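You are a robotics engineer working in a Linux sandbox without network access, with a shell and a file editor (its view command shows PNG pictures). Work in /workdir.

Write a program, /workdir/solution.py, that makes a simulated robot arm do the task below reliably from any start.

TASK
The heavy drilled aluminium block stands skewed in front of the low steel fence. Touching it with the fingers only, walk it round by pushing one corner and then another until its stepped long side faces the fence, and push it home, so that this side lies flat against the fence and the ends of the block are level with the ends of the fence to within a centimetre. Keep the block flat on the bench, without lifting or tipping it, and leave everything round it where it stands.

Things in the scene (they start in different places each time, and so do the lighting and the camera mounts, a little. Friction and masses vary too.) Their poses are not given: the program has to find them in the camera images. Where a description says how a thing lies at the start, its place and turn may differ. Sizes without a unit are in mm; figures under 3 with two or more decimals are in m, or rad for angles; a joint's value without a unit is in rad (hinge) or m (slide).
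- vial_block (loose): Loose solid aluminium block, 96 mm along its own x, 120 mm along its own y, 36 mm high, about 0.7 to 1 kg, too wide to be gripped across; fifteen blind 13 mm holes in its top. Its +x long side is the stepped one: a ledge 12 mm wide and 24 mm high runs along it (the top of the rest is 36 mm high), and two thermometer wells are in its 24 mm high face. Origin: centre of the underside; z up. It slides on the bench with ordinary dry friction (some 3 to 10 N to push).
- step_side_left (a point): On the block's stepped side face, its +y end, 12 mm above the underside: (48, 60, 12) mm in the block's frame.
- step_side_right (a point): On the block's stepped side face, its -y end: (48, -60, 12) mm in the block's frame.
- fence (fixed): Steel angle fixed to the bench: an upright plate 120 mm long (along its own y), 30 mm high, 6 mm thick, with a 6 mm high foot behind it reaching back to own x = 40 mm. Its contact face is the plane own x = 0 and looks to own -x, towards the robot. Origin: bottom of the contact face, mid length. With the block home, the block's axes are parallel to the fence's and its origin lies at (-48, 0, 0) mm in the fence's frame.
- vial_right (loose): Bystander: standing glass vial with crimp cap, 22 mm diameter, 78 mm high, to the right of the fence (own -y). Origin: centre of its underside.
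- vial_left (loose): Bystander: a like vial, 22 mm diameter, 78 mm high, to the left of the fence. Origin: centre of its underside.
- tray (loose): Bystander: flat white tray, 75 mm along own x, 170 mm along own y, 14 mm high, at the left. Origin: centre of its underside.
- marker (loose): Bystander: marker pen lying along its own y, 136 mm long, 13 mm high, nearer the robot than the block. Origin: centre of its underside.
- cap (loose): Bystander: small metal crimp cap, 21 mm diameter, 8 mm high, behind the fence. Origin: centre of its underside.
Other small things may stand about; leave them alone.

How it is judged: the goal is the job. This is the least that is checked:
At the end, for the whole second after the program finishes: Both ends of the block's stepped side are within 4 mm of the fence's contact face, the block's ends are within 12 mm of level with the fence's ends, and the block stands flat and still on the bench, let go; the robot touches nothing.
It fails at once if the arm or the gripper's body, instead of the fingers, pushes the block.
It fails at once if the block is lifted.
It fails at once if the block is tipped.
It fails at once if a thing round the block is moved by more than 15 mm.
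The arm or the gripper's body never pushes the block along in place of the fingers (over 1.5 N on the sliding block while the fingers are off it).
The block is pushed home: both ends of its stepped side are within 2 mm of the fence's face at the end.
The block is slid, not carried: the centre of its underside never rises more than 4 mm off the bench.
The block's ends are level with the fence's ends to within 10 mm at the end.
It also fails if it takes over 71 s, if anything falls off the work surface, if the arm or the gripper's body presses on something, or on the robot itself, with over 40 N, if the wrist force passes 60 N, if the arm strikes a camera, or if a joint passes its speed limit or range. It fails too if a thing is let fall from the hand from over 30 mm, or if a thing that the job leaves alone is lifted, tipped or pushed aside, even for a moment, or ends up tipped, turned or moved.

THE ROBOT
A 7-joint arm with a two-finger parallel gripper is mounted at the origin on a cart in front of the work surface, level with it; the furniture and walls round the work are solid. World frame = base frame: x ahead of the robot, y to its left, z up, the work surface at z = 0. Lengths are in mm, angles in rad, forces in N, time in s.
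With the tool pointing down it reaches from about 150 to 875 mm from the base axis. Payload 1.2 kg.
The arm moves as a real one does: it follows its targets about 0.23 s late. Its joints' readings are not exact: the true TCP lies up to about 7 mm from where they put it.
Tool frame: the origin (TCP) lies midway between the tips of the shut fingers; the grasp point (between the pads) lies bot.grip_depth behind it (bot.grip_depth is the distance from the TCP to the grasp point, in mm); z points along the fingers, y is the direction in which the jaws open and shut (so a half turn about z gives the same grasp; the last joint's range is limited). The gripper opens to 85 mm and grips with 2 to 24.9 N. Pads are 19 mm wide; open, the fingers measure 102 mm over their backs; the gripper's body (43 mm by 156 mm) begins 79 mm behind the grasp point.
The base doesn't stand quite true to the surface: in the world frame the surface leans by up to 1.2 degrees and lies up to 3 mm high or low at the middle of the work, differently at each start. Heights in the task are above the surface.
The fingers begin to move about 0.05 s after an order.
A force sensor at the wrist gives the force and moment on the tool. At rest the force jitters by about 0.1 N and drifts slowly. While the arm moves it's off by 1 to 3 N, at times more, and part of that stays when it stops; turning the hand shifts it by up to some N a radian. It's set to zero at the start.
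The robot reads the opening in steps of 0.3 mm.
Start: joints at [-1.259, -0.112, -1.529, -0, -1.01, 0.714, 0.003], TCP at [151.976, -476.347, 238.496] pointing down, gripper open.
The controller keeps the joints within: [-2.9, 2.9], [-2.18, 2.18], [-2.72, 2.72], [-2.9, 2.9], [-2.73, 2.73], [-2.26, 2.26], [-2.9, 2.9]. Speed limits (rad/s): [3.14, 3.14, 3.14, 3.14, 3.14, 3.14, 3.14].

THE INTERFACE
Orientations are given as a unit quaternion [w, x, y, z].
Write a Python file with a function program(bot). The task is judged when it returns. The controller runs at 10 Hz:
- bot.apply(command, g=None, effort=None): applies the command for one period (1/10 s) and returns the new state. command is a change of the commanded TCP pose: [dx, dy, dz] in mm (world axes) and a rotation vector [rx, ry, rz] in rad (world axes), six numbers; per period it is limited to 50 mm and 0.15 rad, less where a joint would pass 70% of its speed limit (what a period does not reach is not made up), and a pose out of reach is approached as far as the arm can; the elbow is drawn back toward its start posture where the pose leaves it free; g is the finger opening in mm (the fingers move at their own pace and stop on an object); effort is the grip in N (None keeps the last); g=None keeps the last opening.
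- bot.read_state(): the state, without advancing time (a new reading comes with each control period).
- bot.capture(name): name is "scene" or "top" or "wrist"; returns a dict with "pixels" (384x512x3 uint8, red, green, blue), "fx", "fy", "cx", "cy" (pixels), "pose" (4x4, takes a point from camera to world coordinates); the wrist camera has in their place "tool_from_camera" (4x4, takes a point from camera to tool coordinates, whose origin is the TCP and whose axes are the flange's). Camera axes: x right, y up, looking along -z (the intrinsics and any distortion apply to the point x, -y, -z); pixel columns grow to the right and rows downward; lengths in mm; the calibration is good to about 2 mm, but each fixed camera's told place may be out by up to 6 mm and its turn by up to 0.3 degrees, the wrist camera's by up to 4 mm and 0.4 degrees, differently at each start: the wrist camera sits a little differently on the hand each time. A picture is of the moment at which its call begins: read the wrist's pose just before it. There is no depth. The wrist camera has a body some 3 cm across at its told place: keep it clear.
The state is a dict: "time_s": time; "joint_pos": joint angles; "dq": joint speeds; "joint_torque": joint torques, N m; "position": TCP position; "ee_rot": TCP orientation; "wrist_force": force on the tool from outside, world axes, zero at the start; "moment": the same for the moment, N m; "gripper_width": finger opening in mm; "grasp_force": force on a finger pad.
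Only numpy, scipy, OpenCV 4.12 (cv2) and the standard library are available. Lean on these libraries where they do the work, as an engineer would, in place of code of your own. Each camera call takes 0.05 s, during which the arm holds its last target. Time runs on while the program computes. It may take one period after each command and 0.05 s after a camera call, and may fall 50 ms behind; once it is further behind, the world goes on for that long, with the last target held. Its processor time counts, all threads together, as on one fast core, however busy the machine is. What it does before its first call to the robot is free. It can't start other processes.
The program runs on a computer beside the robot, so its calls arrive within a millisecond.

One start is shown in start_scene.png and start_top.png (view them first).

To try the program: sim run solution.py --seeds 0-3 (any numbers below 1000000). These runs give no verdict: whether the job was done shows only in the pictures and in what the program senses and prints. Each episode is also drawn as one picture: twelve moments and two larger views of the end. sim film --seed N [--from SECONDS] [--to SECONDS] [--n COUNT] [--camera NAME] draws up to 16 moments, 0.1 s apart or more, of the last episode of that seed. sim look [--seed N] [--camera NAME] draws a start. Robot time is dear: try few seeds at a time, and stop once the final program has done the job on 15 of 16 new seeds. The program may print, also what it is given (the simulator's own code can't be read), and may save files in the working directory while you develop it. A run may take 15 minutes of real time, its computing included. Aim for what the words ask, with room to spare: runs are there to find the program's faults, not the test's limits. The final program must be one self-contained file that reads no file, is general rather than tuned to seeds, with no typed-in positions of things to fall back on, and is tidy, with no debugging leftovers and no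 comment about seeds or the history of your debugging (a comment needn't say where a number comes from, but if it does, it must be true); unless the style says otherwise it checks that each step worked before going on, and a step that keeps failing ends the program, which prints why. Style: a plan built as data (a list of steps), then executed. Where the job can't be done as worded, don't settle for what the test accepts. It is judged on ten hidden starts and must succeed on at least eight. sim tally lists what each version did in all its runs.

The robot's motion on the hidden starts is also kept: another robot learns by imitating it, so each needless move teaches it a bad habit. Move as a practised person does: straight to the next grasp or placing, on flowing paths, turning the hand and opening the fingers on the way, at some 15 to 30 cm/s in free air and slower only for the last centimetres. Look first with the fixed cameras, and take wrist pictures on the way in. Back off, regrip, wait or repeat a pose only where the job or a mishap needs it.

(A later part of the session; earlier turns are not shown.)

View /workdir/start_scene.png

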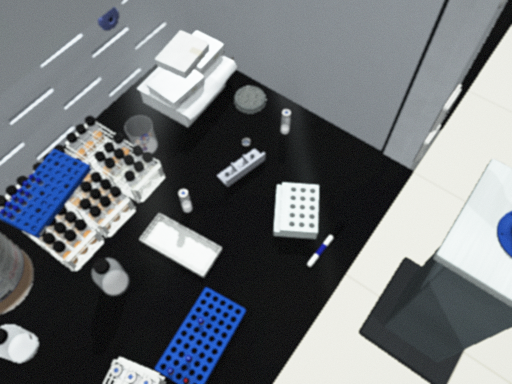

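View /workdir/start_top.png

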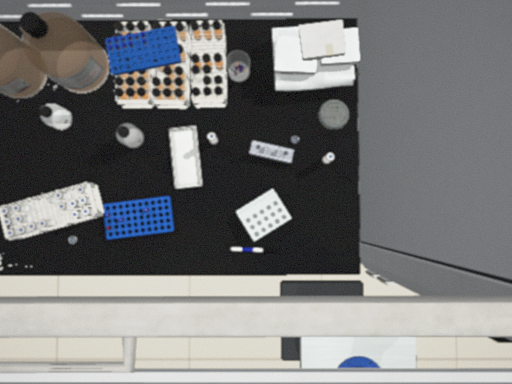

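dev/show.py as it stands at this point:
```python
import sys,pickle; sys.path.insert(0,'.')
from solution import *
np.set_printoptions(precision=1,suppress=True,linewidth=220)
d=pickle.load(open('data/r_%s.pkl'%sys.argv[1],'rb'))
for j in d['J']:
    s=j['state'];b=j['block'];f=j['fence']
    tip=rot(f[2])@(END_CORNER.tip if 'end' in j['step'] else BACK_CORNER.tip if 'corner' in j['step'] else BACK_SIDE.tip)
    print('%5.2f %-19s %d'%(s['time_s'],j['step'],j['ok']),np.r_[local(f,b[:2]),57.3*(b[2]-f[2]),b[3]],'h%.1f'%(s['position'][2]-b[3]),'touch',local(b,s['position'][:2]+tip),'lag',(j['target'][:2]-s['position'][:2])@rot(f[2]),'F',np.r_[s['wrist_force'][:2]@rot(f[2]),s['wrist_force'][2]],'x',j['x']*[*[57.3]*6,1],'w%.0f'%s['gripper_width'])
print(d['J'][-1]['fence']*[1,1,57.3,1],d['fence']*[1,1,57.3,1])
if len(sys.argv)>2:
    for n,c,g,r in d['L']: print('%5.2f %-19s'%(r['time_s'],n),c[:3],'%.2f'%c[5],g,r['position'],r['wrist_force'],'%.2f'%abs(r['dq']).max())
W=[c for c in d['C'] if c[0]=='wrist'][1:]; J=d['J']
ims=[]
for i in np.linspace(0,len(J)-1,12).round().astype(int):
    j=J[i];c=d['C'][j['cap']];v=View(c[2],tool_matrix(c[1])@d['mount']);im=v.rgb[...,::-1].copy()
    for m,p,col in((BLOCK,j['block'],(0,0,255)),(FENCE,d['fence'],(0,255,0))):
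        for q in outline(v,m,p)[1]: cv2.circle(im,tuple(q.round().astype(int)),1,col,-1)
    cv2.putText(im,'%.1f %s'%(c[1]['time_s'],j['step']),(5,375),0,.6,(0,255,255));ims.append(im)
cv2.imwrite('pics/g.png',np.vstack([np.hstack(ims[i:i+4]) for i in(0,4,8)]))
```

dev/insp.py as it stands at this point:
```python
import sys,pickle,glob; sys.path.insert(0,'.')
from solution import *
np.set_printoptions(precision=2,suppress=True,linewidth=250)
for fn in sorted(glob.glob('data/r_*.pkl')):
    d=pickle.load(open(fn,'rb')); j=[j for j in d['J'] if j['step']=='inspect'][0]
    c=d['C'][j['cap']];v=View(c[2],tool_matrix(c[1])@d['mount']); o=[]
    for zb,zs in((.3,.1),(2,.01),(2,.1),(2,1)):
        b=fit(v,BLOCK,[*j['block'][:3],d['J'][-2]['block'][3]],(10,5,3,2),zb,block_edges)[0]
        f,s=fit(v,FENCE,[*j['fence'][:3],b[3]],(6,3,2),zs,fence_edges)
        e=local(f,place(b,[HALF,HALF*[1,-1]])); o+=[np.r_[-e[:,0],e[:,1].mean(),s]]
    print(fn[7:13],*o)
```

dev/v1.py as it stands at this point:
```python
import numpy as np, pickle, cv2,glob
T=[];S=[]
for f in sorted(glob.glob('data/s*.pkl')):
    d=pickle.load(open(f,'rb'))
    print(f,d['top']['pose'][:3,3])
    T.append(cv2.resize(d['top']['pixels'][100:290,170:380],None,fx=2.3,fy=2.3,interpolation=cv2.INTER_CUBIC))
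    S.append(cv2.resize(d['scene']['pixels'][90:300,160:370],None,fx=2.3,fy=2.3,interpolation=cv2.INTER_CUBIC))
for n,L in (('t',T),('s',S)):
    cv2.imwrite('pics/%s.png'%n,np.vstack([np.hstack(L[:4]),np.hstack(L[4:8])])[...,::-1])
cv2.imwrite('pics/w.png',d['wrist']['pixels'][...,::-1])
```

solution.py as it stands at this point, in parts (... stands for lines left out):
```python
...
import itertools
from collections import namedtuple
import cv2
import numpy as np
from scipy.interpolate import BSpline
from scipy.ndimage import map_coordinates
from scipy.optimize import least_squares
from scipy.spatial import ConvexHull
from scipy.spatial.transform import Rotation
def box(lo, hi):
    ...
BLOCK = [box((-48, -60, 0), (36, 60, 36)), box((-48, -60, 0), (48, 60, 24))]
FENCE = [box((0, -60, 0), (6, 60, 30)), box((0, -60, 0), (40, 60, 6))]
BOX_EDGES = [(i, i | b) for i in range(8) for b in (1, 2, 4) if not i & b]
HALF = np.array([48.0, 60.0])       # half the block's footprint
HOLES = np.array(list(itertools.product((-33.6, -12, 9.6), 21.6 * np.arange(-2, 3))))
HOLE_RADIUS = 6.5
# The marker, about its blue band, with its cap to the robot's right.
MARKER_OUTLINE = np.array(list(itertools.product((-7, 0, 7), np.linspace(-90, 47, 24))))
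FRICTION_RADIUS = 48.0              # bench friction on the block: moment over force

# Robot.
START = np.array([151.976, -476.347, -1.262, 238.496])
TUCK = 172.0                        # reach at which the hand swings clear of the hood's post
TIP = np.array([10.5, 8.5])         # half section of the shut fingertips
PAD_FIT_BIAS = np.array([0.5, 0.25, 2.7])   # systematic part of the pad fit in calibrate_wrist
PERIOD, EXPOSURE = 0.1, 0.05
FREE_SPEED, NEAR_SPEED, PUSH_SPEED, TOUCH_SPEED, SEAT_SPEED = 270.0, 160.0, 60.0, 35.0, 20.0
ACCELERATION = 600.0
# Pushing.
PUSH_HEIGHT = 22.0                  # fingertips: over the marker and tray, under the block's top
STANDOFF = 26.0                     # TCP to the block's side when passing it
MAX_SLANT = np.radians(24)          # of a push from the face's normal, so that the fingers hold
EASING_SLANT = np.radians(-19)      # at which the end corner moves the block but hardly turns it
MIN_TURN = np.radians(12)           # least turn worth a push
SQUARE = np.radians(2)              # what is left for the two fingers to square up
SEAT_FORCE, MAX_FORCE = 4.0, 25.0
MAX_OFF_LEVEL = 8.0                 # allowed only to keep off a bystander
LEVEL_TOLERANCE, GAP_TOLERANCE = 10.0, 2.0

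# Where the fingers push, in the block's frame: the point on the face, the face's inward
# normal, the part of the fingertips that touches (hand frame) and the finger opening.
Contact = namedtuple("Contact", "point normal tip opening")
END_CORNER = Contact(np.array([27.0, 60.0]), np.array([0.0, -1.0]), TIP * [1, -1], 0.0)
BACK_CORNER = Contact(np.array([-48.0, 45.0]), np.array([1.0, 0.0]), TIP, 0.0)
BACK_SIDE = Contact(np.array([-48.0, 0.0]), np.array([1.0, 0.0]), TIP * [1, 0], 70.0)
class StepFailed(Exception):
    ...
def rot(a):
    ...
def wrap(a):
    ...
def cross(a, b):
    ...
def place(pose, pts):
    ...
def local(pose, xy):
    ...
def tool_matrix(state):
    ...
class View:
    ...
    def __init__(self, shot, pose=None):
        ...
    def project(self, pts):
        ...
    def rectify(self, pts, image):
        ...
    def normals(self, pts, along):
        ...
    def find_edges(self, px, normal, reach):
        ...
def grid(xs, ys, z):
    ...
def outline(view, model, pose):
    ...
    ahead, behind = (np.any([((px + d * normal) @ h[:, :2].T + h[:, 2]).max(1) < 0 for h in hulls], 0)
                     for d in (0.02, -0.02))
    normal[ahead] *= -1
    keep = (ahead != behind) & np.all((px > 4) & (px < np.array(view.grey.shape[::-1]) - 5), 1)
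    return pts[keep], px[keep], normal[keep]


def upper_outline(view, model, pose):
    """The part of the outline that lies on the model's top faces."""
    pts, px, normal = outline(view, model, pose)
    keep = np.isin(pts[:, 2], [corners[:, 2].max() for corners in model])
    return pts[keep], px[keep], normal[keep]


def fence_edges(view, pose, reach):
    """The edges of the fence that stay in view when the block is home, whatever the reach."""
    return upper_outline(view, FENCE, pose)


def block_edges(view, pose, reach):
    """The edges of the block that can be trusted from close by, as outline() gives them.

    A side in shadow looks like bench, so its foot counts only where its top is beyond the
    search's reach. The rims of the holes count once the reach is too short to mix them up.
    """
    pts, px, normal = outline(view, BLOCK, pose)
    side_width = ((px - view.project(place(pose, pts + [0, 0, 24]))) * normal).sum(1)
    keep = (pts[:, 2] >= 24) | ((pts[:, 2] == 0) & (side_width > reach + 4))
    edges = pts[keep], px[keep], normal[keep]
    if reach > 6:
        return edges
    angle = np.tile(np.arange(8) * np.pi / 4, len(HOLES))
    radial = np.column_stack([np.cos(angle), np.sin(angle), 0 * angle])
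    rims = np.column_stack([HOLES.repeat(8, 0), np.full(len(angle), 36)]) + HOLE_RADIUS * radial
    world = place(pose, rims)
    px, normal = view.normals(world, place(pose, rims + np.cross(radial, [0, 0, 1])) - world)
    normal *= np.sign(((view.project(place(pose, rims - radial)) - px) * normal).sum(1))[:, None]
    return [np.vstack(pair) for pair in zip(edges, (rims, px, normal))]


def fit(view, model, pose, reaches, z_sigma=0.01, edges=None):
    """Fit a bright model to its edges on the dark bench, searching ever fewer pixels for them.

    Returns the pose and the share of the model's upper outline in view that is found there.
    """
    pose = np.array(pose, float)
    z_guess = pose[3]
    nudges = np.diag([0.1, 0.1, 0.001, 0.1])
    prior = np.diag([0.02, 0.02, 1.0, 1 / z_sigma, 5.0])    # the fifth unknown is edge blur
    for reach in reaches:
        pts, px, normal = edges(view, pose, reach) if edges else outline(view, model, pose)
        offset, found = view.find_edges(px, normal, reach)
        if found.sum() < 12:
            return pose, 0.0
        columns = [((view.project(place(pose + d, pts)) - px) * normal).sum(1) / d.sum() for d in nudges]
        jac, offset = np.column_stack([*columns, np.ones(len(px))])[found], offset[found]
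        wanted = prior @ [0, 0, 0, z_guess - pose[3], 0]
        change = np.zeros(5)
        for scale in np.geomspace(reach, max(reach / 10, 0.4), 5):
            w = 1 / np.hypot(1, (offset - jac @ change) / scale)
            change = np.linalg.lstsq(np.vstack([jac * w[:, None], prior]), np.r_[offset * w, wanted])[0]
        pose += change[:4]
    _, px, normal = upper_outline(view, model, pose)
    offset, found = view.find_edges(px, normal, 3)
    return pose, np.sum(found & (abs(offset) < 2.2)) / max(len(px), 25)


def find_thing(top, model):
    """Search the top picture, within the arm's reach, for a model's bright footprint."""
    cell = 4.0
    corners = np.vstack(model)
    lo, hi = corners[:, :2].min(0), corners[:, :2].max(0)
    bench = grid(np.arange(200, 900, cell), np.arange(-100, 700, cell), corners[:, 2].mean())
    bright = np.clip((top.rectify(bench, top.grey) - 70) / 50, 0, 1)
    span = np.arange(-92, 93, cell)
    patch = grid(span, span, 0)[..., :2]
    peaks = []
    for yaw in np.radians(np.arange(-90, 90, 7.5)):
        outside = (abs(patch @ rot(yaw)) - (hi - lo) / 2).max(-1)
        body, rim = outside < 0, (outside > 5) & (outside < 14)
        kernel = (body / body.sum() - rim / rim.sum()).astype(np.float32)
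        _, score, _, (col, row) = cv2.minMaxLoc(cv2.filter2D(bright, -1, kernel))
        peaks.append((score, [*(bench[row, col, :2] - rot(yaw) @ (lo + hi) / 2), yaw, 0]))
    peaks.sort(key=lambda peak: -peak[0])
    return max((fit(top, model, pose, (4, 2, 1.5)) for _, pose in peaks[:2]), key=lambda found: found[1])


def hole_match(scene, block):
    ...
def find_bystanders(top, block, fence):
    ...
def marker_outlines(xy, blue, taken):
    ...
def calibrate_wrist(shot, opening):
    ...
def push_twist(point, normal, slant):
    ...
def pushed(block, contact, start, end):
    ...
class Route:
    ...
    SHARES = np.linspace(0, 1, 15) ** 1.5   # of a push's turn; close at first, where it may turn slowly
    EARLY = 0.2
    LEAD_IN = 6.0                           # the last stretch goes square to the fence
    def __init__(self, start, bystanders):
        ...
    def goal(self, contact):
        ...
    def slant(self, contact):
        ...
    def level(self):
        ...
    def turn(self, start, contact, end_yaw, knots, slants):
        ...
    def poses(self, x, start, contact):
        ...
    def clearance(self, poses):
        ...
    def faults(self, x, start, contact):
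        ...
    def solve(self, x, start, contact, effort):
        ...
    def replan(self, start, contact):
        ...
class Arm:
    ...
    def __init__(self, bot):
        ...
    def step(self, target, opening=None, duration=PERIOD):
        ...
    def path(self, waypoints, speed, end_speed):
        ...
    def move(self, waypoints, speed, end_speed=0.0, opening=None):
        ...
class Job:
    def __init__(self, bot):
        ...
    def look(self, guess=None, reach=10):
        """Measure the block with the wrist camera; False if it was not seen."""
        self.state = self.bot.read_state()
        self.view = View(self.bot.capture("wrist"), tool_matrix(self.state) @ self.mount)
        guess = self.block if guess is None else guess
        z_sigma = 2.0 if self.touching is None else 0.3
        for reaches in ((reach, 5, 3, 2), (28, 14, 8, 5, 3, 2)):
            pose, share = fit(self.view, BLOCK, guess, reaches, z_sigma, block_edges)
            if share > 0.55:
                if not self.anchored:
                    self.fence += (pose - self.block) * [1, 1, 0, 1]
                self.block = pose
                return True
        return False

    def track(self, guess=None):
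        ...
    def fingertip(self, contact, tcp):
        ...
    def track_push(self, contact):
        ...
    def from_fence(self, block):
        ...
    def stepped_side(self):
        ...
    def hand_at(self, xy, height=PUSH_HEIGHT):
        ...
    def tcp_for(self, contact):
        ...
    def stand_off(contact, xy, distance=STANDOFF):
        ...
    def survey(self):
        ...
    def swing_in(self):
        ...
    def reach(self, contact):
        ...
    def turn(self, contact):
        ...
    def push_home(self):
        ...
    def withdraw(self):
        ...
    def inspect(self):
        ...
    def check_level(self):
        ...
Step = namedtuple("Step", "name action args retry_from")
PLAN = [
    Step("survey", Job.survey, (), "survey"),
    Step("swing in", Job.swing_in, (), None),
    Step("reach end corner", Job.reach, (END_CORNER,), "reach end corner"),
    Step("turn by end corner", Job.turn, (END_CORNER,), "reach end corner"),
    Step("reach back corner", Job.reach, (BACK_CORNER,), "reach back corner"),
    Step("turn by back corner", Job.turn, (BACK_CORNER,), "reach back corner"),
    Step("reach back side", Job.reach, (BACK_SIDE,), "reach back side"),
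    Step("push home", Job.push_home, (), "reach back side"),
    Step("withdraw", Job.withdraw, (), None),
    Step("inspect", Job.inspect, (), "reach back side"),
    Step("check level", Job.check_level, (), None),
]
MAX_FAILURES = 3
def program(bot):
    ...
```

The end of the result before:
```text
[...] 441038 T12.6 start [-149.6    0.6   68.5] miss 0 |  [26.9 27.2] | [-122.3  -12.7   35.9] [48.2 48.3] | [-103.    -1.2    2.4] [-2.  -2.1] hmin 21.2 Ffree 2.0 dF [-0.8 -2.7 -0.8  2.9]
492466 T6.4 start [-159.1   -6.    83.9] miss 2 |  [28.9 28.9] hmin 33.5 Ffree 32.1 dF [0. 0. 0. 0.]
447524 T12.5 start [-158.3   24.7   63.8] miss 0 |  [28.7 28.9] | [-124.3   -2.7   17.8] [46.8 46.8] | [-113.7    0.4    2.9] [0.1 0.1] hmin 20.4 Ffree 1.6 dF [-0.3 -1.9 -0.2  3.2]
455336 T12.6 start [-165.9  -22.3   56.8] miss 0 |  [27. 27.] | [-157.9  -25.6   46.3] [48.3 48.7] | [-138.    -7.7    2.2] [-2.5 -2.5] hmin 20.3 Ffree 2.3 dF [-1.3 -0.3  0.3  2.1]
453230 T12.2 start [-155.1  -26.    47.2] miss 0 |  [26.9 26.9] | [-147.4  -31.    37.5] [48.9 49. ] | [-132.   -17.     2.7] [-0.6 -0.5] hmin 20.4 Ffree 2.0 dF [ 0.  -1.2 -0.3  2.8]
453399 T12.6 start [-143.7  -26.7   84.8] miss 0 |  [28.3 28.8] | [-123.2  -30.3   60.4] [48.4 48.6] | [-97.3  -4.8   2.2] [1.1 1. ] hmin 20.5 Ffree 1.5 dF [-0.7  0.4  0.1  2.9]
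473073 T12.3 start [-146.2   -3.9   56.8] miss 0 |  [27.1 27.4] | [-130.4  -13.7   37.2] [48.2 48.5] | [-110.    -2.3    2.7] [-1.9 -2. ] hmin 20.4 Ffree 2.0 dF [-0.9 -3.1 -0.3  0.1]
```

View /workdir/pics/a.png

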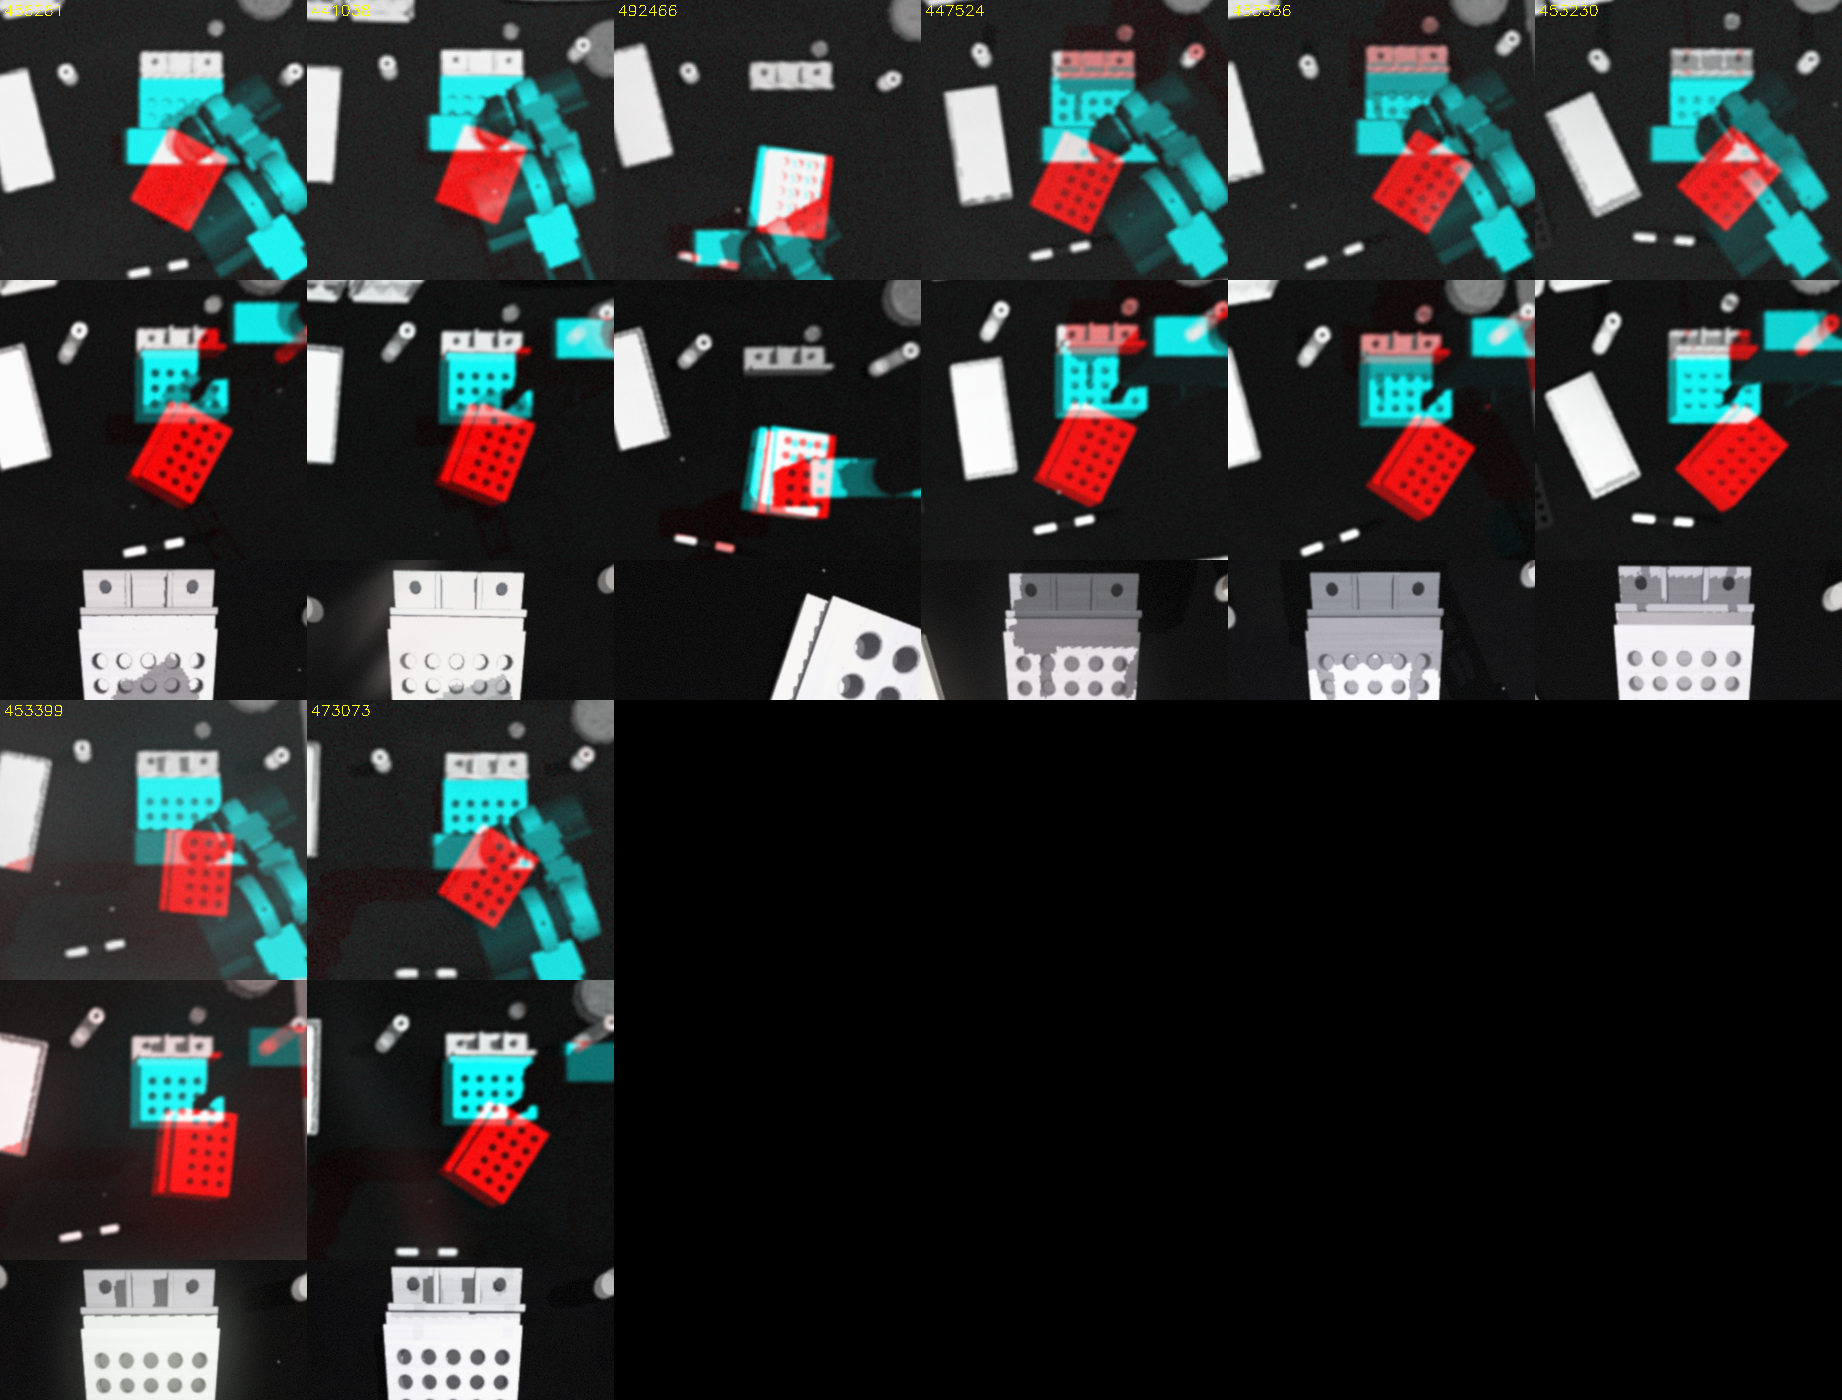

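```bash
cd /workdir; python3 dev/show.py 492466 all | cut -c1-180 | grep -v 'swing'; python3 - <<'E'
import sys,pickle; sys.path.insert(0,'.')
from solution import *
np.set_printoptions(precision=2,suppress=True)
d=pickle.load(open('data/r_492466.pkl','rb')); t=View(d['C'][0][2]); print(find_thing(t,BLOCK)); print((d['mount']-d['C'][2][2]['tool_from_camera'])[:3,3]); print([j['block'] for j in d['J']])
E
```

View /workdir/pics/g.png

```text
 3.52 reach end corner    1 [-158.8   -6.    83.6    3.4] h135.1 touch [-32.5 162.2] lag [35.4 21.7] F [-0.4 -0.1  0.2] x [43.2 11.8 11.9 11.8  8.7  8.7 -0. ] w1
 4.27 reach end corner    1 [-158.8   -6.    83.9    4.1] h61.5 touch [23.5 86.8] lag [12.1  0.9] F [-0.2 -0.4  0.1] x [43.2 11.8 11.9 11.8  8.7  8.7 -0. ] w1
 4.72 turn by end corner  1 [-158.8   -6.    83.8    3.7] h33.5 touch [27.5 74.2] lag [13.8 -2.2] F [-10.4  -0.6  30.2] x [43.2 11.8 11.9 11.8  8.7  8.7 -0. ] w1
 4.97 reach end corner    1 [-152.6  -11.    77.9    3.5] h33.8 touch [28. 74.] lag [-7.  -3.5] F [-8.4  1.2 28.8] x [43.2 11.8 11.9 11.8  8.7  8.7 -0. ] w1
 5.42 turn by end corner  0 [-152.6  -11.    77.9    3.5] h33.8 touch [28. 74.] lag [13.4 -3.9] F [-9.9  0.6 30.6] x [43.2 11.8 11.9 11.8  8.7  8.7 -0. ] w1
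 5.47 turn by end corner  0 [-152.6  -11.    77.9    3.5] h33.8 touch [28.4 72.9] lag [12.3 -4.1] F [-10.5   1.1  30.2] x [43.2 11.8 11.9 11.8  8.7  8.7 -0. ] w1
 5.82 reach end corner    1 [-164.2  -10.2   71.3    3. ] h34.2 touch [28.7 52. ] lag [-9.4 -3.6] F [-7.9  1.1 28.8] x [43.2 11.8 11.9 11.8  8.7  8.7 -0. ] w1
 6.27 turn by end corner  1 [-164.4  -10.3   71.3    2.9] h34.4 touch [28.9 52. ] lag [-8.   0.8] F [-0.6 -2.5 21.7] x [43.2 11.8 11.9 11.8  8.7  8.7 -0. ] w1
 6.42 turn by end corner  1 [-164.4  -10.3   71.3    2.8] h34.4 touch [28.9 52. ] lag [-1.1  3.6] F [-2.3 -1.2 25.6] x [46.3 12.2 12.4 12.3  8.9  9.  -0. ] w1
[637.2 246.4   5.3   3.7] [637.2 246.4   5.3   3.7]
 3.67 reach end corner    [ 9.9  7.4 -8.7] 0.00 None [323.9 218.9 119.6] [-0.8  0.6 -0.4] 0.42
 3.77 reach end corner    [10.6  6.8 -8.4] -0.00 None [333.5 226.8 110.7] [-1.4 -0.1 -0.4] 0.38
 3.87 reach end corner    [11.1  6.3 -8.1] 0.00 0.0 [343.3 234.1 102.4] [-1.3  0.2 -0. ] 0.39
 3.97 reach end corner    [11.   5.8 -8.5] -0.00 0.0 [353.5 241.1  94.1] [-0.7 -0.3  0.2] 0.40
 4.07 reach end corner    [  8.5   4.4 -11.3] 0.00 0.0 [363.9 247.9  85.8] [-1.5  0.4 -0. ] 0.39
 4.17 reach end corner    [  4.    2.1 -12.9] 0.00 0.0 [374.  253.9  76.5] [-1.  -1.1 -0. ] 0.36
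 4.27 reach end corner    [  0.5   0.2 -13.9] 0.00 0.0 [381.6 258.2  65.6] [-0.1 -0.4  0.1] 0.29
 4.42 reach end corner    [ 1.3  0.4 -9.2] 0.00 0.0 [390.4 262.   50.4] [-0.7  0.1  0.3] 0.17
 4.52 reach end corner    [ 2.3  0.4 -3.2] 0.00 0.0 [393.5 262.5  41.8] [-0.8 -0.4  0.2] 0.14
 4.62 reach end corner    [5.3 0.4 0.2] 0.00 0.0 [394.3 262.2  37.4] [-4.8 -0.5 21.7] 0.09
 4.72 reach end corner    [ 5.9 -0.1  0. ] 0.00 0.0 [394.5 262.2  37.2] [-10.3  -1.5  30.2] 0.08
 4.87 reach end corner    [-2.8  0.  -0.1] -0.00 None [404.  265.4  37.3] [-7.7  0.8 27.7] 0.06
 4.97 reach end corner    [-7.4  0.1 -0.2] 0.00 None [404.9 265.6  37.3] [-8.5  0.4 28.8] 0.01
 5.12 reach end corner    [-0.7  0.6 -0.2] 0.00 0.0 [404.8 265.7  37.3] [-5.9 -1.2 25.5] 0.04
 5.22 reach end corner    [ 4.8  0.5 -0.1] 0.00 0.0 [404.8 265.7  37.3] [-4.8 -1.6 25.1] 0.02
 5.32 reach end corner    [10.2  0.4 -0.1] -0.00 0.0 [404.8 265.7  37.3] [-5.4 -1.7 27.9] 0.04
 5.42 reach end corner    [ 6.  -0.1  0. ] 0.00 0.0 [404.9 265.6  37.2] [-9.9 -0.3 30.6] 0.11
 5.62 reach end corner    [ 2.9  0.1 -0. ] -0.00 None [415.8 268.2  37.3] [-8.6  0.9 29.4] 0.07
 5.72 reach end corner    [-3.1  0.4  0. ] 0.00 None [418.1 268.4  37.3] [-8.6  1.  29. ] 0.05
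 5.82 reach end corner    [-8.2  0.7 -0. ] 0.00 0.0 [419.4 268.6  37.2] [-8.   0.4 28.8] 0.01
 5.97 reach end corner    [-7.6  2.4 -0.1] -0.00 0.0 [419.4 268.7  37.3] [-4.  -1.2 24.8] 0.07
 6.07 reach end corner    [-1.8  1.9 -0.1] -0.00 0.0 [419.3 268.7  37.3] [-1.4 -1.6 21.9] 0.08
 6.17 reach end corner    [ 4.   1.2 -0.1] 0.00 0.0 [419.3 268.8  37.3] [-1.3 -1.1 21.5] 0.06
 6.27 reach end corner    [ 6.2 -0.8  0. ] 0.00 0.0 [419.3 268.8  37.3] [-0.4 -2.5 21.7] 0.01
 6.42 turn by end corner  [ 6.7  3.4 -0.1] 0.00 None [419.3 268.8  37.2] [-2.2 -1.4 25.6] 0.08
 6.57 turn by end corner  [-2.8  0.7 -0. ] 0.00 None [419.5 268.8  37.2] [-6.  -3.6 30.3] 0.07
 6.67 turn by end corner  [-8.2  2.  -0. ] -0.00 None [419.5 268.9  37.1] [-7.  -4.2 31.6] 0.00
 6.77 turn by end corner  [-11.2   2.7  -0. ] 0.00 None [419.4 268.9  37.2] [-4.2 -5.9 28.2] 0.08
 6.87 turn by end corner  [-6.5  1.6  0.5] 0.00 None [419.2 269.5  37.2] [ 1.7 -8.3 24. ] 0.13
 6.97 turn by end corner  [-3.9  0.9  5.5] -0.00 None [417.3 275.1  37.3] [ 2.1 -5.8 19.9] 0.22
 7.07 turn by end corner  [-1.5  0.4 12.1] -0.00 None [411.4 278.1  37.5] [ 3.6 -2.4 11.4] 0.10
 7.17 turn by end corner  [ 1.3 -0.3 17.8] 0.00 None [398.9 277.8  38. ] [ 1.6  0.5 -0. ] 0.40
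 7.27 turn by end corner  [ 3.1 -0.7 23.2] 0.00 None [385.  277.7  42.6] [-0.2 -0.9 -1. ] 0.14
 7.37 turn by end corner  [ 3.8 -0.9 24.6] 0.00 None [383.5 277.7  57.5] [-0.4 -0.1 -1.1] 0.37
 7.47 turn by end corner  [ 3.2 -0.8 19.4] 0.00 None [386.6 278.9  79.3] [-0.9  1.  -0.8] 0.34
 7.57 turn by end corner  [ 2.3 -0.6 13.8] 0.00 None [390.7 280.3 101.5] [-0.6 -0.7 -0.2] 0.32
 7.67 turn by end corner  [ 1.4 -0.3  8.3] 0.00 None [393.5 279.8 120.1] [-0.  -0.   0.1] 0.28
 7.77 turn by end corner  [ 0.5 -0.1  2.9] 0.00 None [395.9 279.  134.7] [-0.8 -0.5 -0. ] 0.21
(array([458.47, 219.56,  -1.59,   0.  ]), np.float64(1.0))
[-2.44 -1.57 -1.82]
[array([478.79, 224.25,   1.55,   3.38]), array([479.26, 225.86,   1.56,   4.08]), array([479.54, 225.94,   1.55,   3.69]), array([486.24, 221.5 ,   1.45,   3.46]), array([486.24, 221.5 ,   1.45,   3.46]), array([486.24, 221.5 ,   1.45,   3.46]), array([474.57, 221.19,   1.34,   3.02]), array([474.41, 221.1 ,   1.34,   2.88]), array([474.4 , 221.08,   1.34,   2.77])]
```

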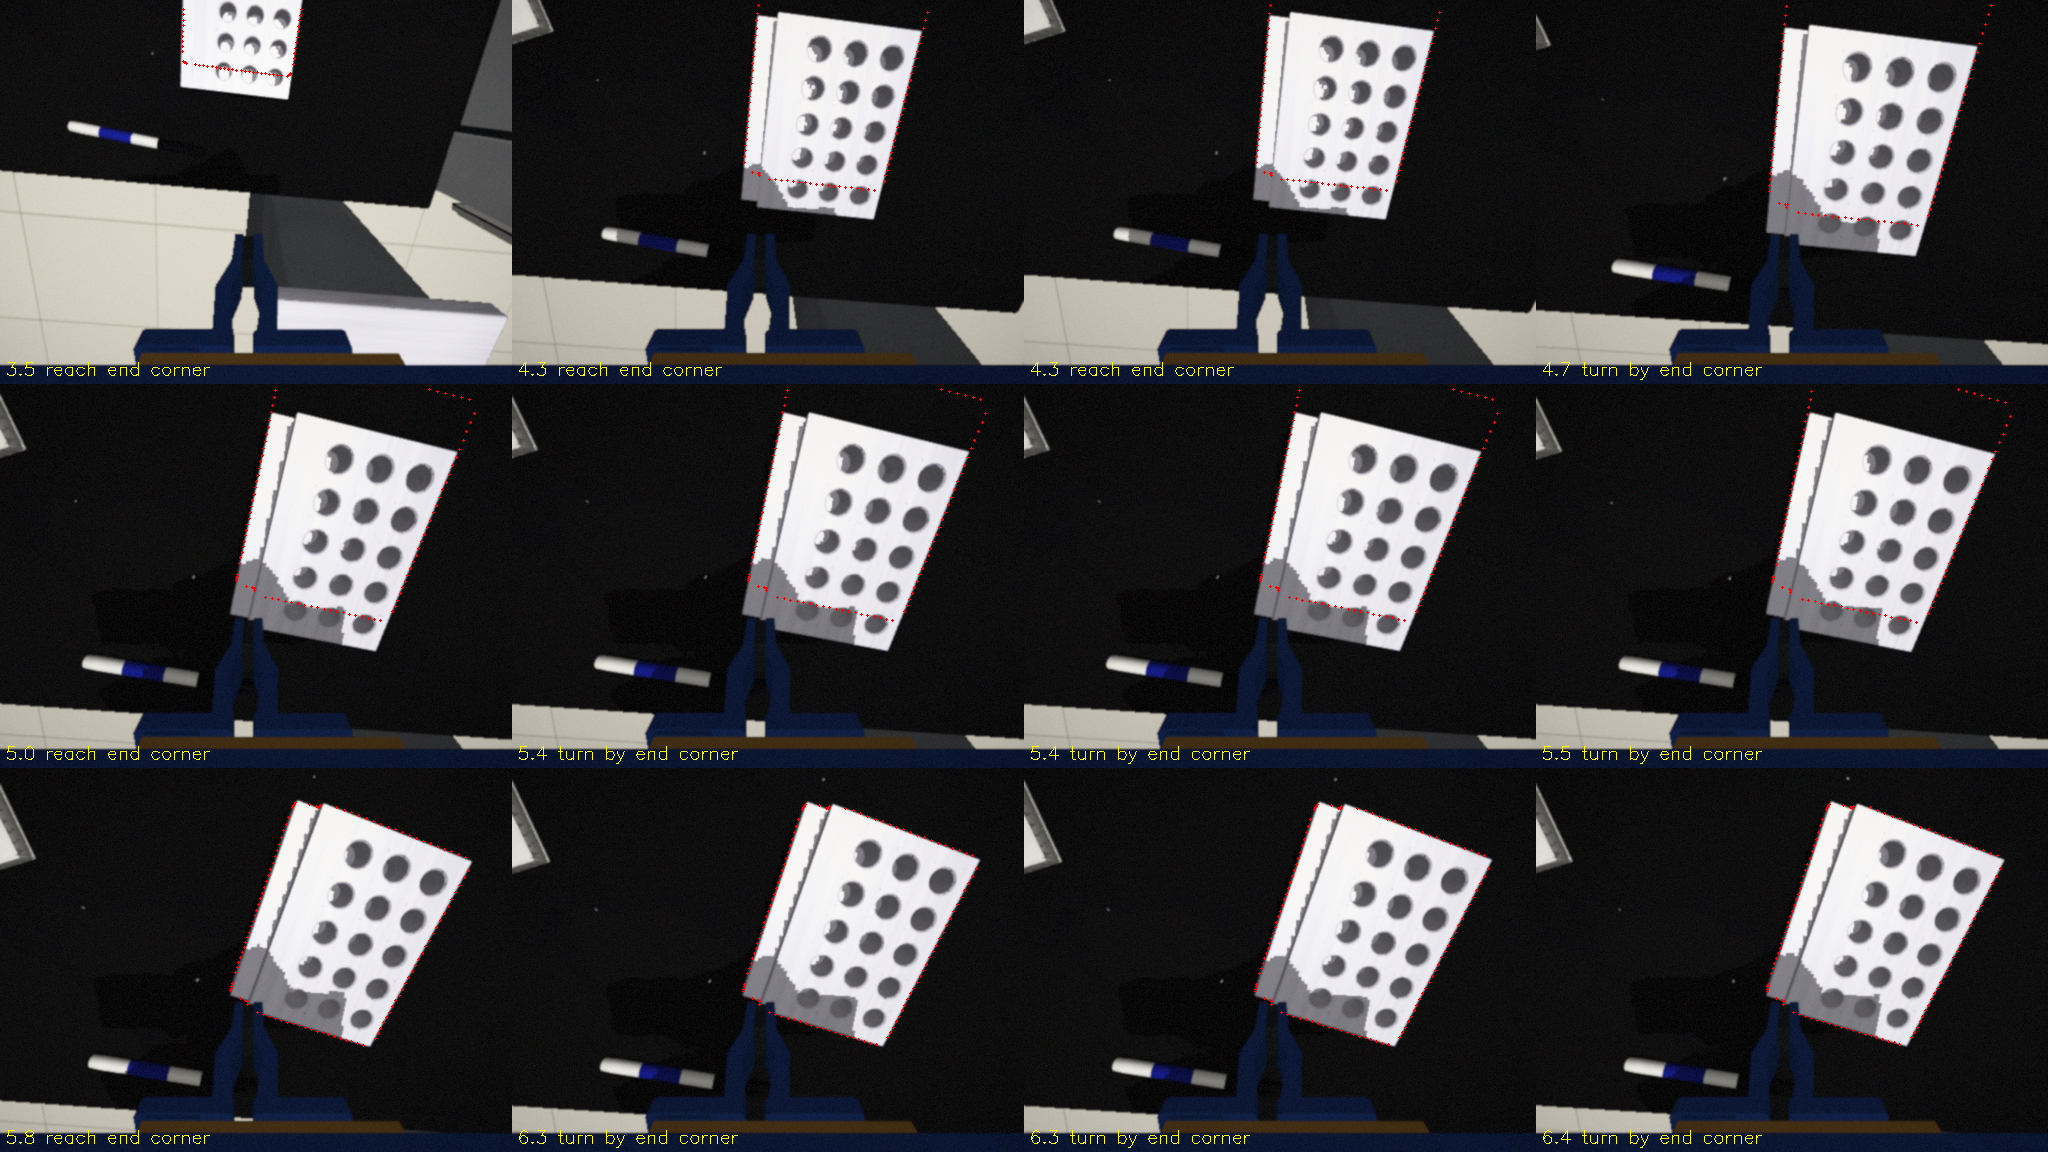

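```bash
cd /workdir; python3 - <<'E'
s=open('solution.py').read()
def rep(a,b):
    global s
    assert s.count(a)==1,a
    s=s.replace(a,b)
rep('''    A side in shadow looks like bench, so its foot counts only where its top is beyond the
    search's reach. The rims of the holes count once the reach is too short to mix them up.
    """
    pts, px, normal = outline(view, BLOCK, pose)
''','''    A coarse search takes the whole outline. A fine one adds the rims of the holes, and takes
    the foot of a side only if its top is out of reach, since a side in shadow looks like bench.
    """
    pts, px, normal = outline(view, BLOCK, pose)
    if reach > 6:
        return pts, px, normal
''')
rep('''    if reach > 6:
        return edges
''','')
rep('''    Returns the pose and the share of the model's upper outline in view that is found there.
''','''    Returns the pose and its score.
''')
a=s.index('    _, px, normal = upper_outline(view, model, pose)\n    offset');b=s.index('def find_thing')
s=s[:a]+'''    return pose, score_pose(view, model, pose)


def score_pose(view, model, pose):
    """The share of the upper outline that is found at a pose; nil unless edges pin it both ways."""
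    pts, px, normal = outline(view, model, pose)
    offset, found = view.find_edges(px, normal, 3)
    found &= abs(offset) < 2.2
    if np.linalg.eigvalsh(normal[found].T @ normal[found])[0] < MIN_PINNING:
        return 0.0
    upper = on_top(model, pts)
    return found[upper].sum() / max(upper.sum(), 25)


'''+s[b:]
a=s.index('def upper_outline');b=s.index('def block_edges')
s=s[:a]+'''def on_top(model, pts):
    return np.isin(pts[:, 2], [corners[:, 2].max() for corners in model])


def fence_edges(view, pose, reach):
    """The edges of the fence that stay in view when the block is home, whatever the reach."""
    pts, px, normal = outline(view, FENCE, pose)
    keep = on_top(FENCE, pts)
    return pts[keep], px[keep], normal[keep]


'''+s[b:]
rep("# Robot.\n","MIN_PINNING = 8.0                   # matched outline points needed across the weakest direction\n\n# Robot.\n")
rep("moment over force\n\nMIN_PINNING","moment over force\nMIN_PINNING")
rep("((reach, 5, 3, 2), (28, 14, 8, 5, 3, 2))","((reach, 8, 5, 3, 2), (28, 14, 8, 5, 3, 2))")
rep('''            left -= 1
''','''            left -= 1
            if self.touching is None and self.bot.read_state()["wrist_force"][2] > LANDING_FORCE:
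                self.arm.velocity[:] = 0
                self.arm.move([self.hand_at(self.bot.read_state()["position"][:2], 100)], NEAR_SPEED)
                raise StepFailed("the fingers came down on something")
''')
rep("SEAT_FORCE, MAX_FORCE = 4.0, 25.0","SEAT_FORCE, LANDING_FORCE, MAX_FORCE = 4.0, 8.0, 25.0")
open('solution.py','w').write(s)
E
cat > dev/rob.py <<'E'
import sys,pickle,glob,time; sys.path.insert(0,'.')
from solution import *
np.set_printoptions(precision=1,suppress=True,linewidth=250)
rng=np.random.default_rng(0); tot={};pins=[]
def look(v,g,reach,zs):
    for r in((reach,8,5,3,2),(28,14,8,5,3,2)):
        q,s=fit(v,BLOCK,g,r,zs,block_edges)
        if s>.55:return q
for fn in sorted(glob.glob('data/r_*.pkl')):
    d=pickle.load(open(fn,'rb')); J=d['J']
    truth=J[2]['block']
    if '492466' in fn: J=J[:3]; truth=np.array([458,226,1.55,3.7])
    for i,j in enumerate(J):
        c=d['C'][j['cap']];v=View(c[2],tool_matrix(c[1])@d['mount']); p=truth if i<3 else j['block']
        for k in range(12 if i<2 else 1):
            g=p+rng.uniform(-1,1,4)*([13,13,.02,9] if i<2 else [3,3,.04,.7])
            q=look(v,g,24 if i==0 else 10,2 if i<2 or j['step']=='inspect' else .3)
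            r='miss' if q is None else 'ok' if abs((q-p)*[1,1,57,.7]).max()<4 else 'WRONG'
            key=(min(i,2),r); tot[key]=tot.get(key,0)+1
            if r=='WRONG' or (r=='miss' and i>0): print(fn,i,j['step'],r,g-p,None if q is None else q-p)
        pts,px,n=outline(v,BLOCK,j['block']);o,f=v.find_edges(px,n,3);f&=abs(o)<2.2
        if i and '492466' not in fn: pins.append(np.linalg.eigvalsh(n[f].T@n[f])[0])
    if j['step']=='inspect':
        pts,px,n=outline(v,FENCE,d['fence']);o,f=v.find_edges(px,n,3);f&=abs(o)<2.2; print('%.0f'%np.linalg.eigvalsh(n[f].T@n[f])[0],end=' ')
t=[]
for fn in sorted(glob.glob('data/s*.pkl')):
    v=View(pickle.load(open(fn,'rb'))['top']); p=find_thing(v,FENCE)[0]; pts,px,n=outline(v,FENCE,p);o,f=v.find_edges(px,n,3);f&=abs(o)<2.2;t.append(np.linalg.eigvalsh(n[f].T@n[f])[0])
print(tot,np.sort(pins)[:15],np.sort(t)[:5])
E
OMP_NUM_THREADS=1 python3 dev/rob.py
```

```text
data/r_428615.pkl 1 reach end corner WRONG [-10.8   8.6   0.   -4.7] [-19.1   9.9   0.    0.6]
data/r_428615.pkl 1 reach end corner WRONG [-10.    6.    0.    8.4] [-19.   10.    0.    1.2]
data/r_428615.pkl 1 reach end corner WRONG [-12.6   9.5   0.    8.2] [-19.   10.    0.    1.2]
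13 13 data/r_438910.pkl 1 reach end corner WRONG [ -9.8 -11.    0.   -6. ] [ -5.4  -9.8  -0.  -20.6]
data/r_438910.pkl 1 reach end corner WRONG [ 6.1  7.7  0.  -6.6] [-1.8  0.4  0.  -6.7]
13 13 data/r_441581.pkl 1 reach end corner WRONG [-6.1 11.5 -0.   4.8] [-16.7   4.3  -0.    0.9]
13 13 13 13 13 data/r_453399.pkl 1 reach end corner WRONG [ -1.5 -10.9  -0.   -1. ] [ -1.9 -11.3   0.   -0.7]
data/r_453399.pkl 1 reach end corner WRONG [  1.2 -11.7   0.   -7.3] [ -8.3  -8.9   0.  -23.1]
data/r_453399.pkl 1 reach end corner WRONG [-12.2 -11.8  -0.   -7.2] [ -3.7 -10.8   0.   -7.3]
13 13 data/r_456261.pkl 0 reach end corner WRONG [ 4.5 -2.8 -0.   8. ] [0.2 0.2 0.  5.9]
data/r_456261.pkl 0 reach end corner WRONG [ 8.9 -8.1 -0.   8.6] [0.2 0.2 0.  6.1]
13 13 12 13 13 13 14 data/r_475073.pkl 1 reach end corner WRONG [  2.9 -11.1  -0.   -6.6] [ -6.4  -9.6   0.  -21.3]
data/r_475073.pkl 1 reach end corner WRONG [  3.7 -11.6  -0.   -3.4] [ -1.1 -11.1   0.   -3.4]
13 data/r_483548.pkl 0 reach end corner WRONG [-3.5  8.2 -0.   8.9] [ 0.4  1.4 -0.   5.8]
13 13 12 13 13 13 13 {(0, 'ok'): 311, (1, 'WRONG'): 11, (1, 'ok'): 313, (2, 'ok'): 860, (0, 'WRONG'): 3, (0, 'miss'): 10} [18.2 20.3 20.4 21.  21.2 21.2 21.2 21.2 21.2 21.2 21.3 21.3 21.3 21.3 21.3] [16.2 16.3 16.9 17.  17. ]
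```

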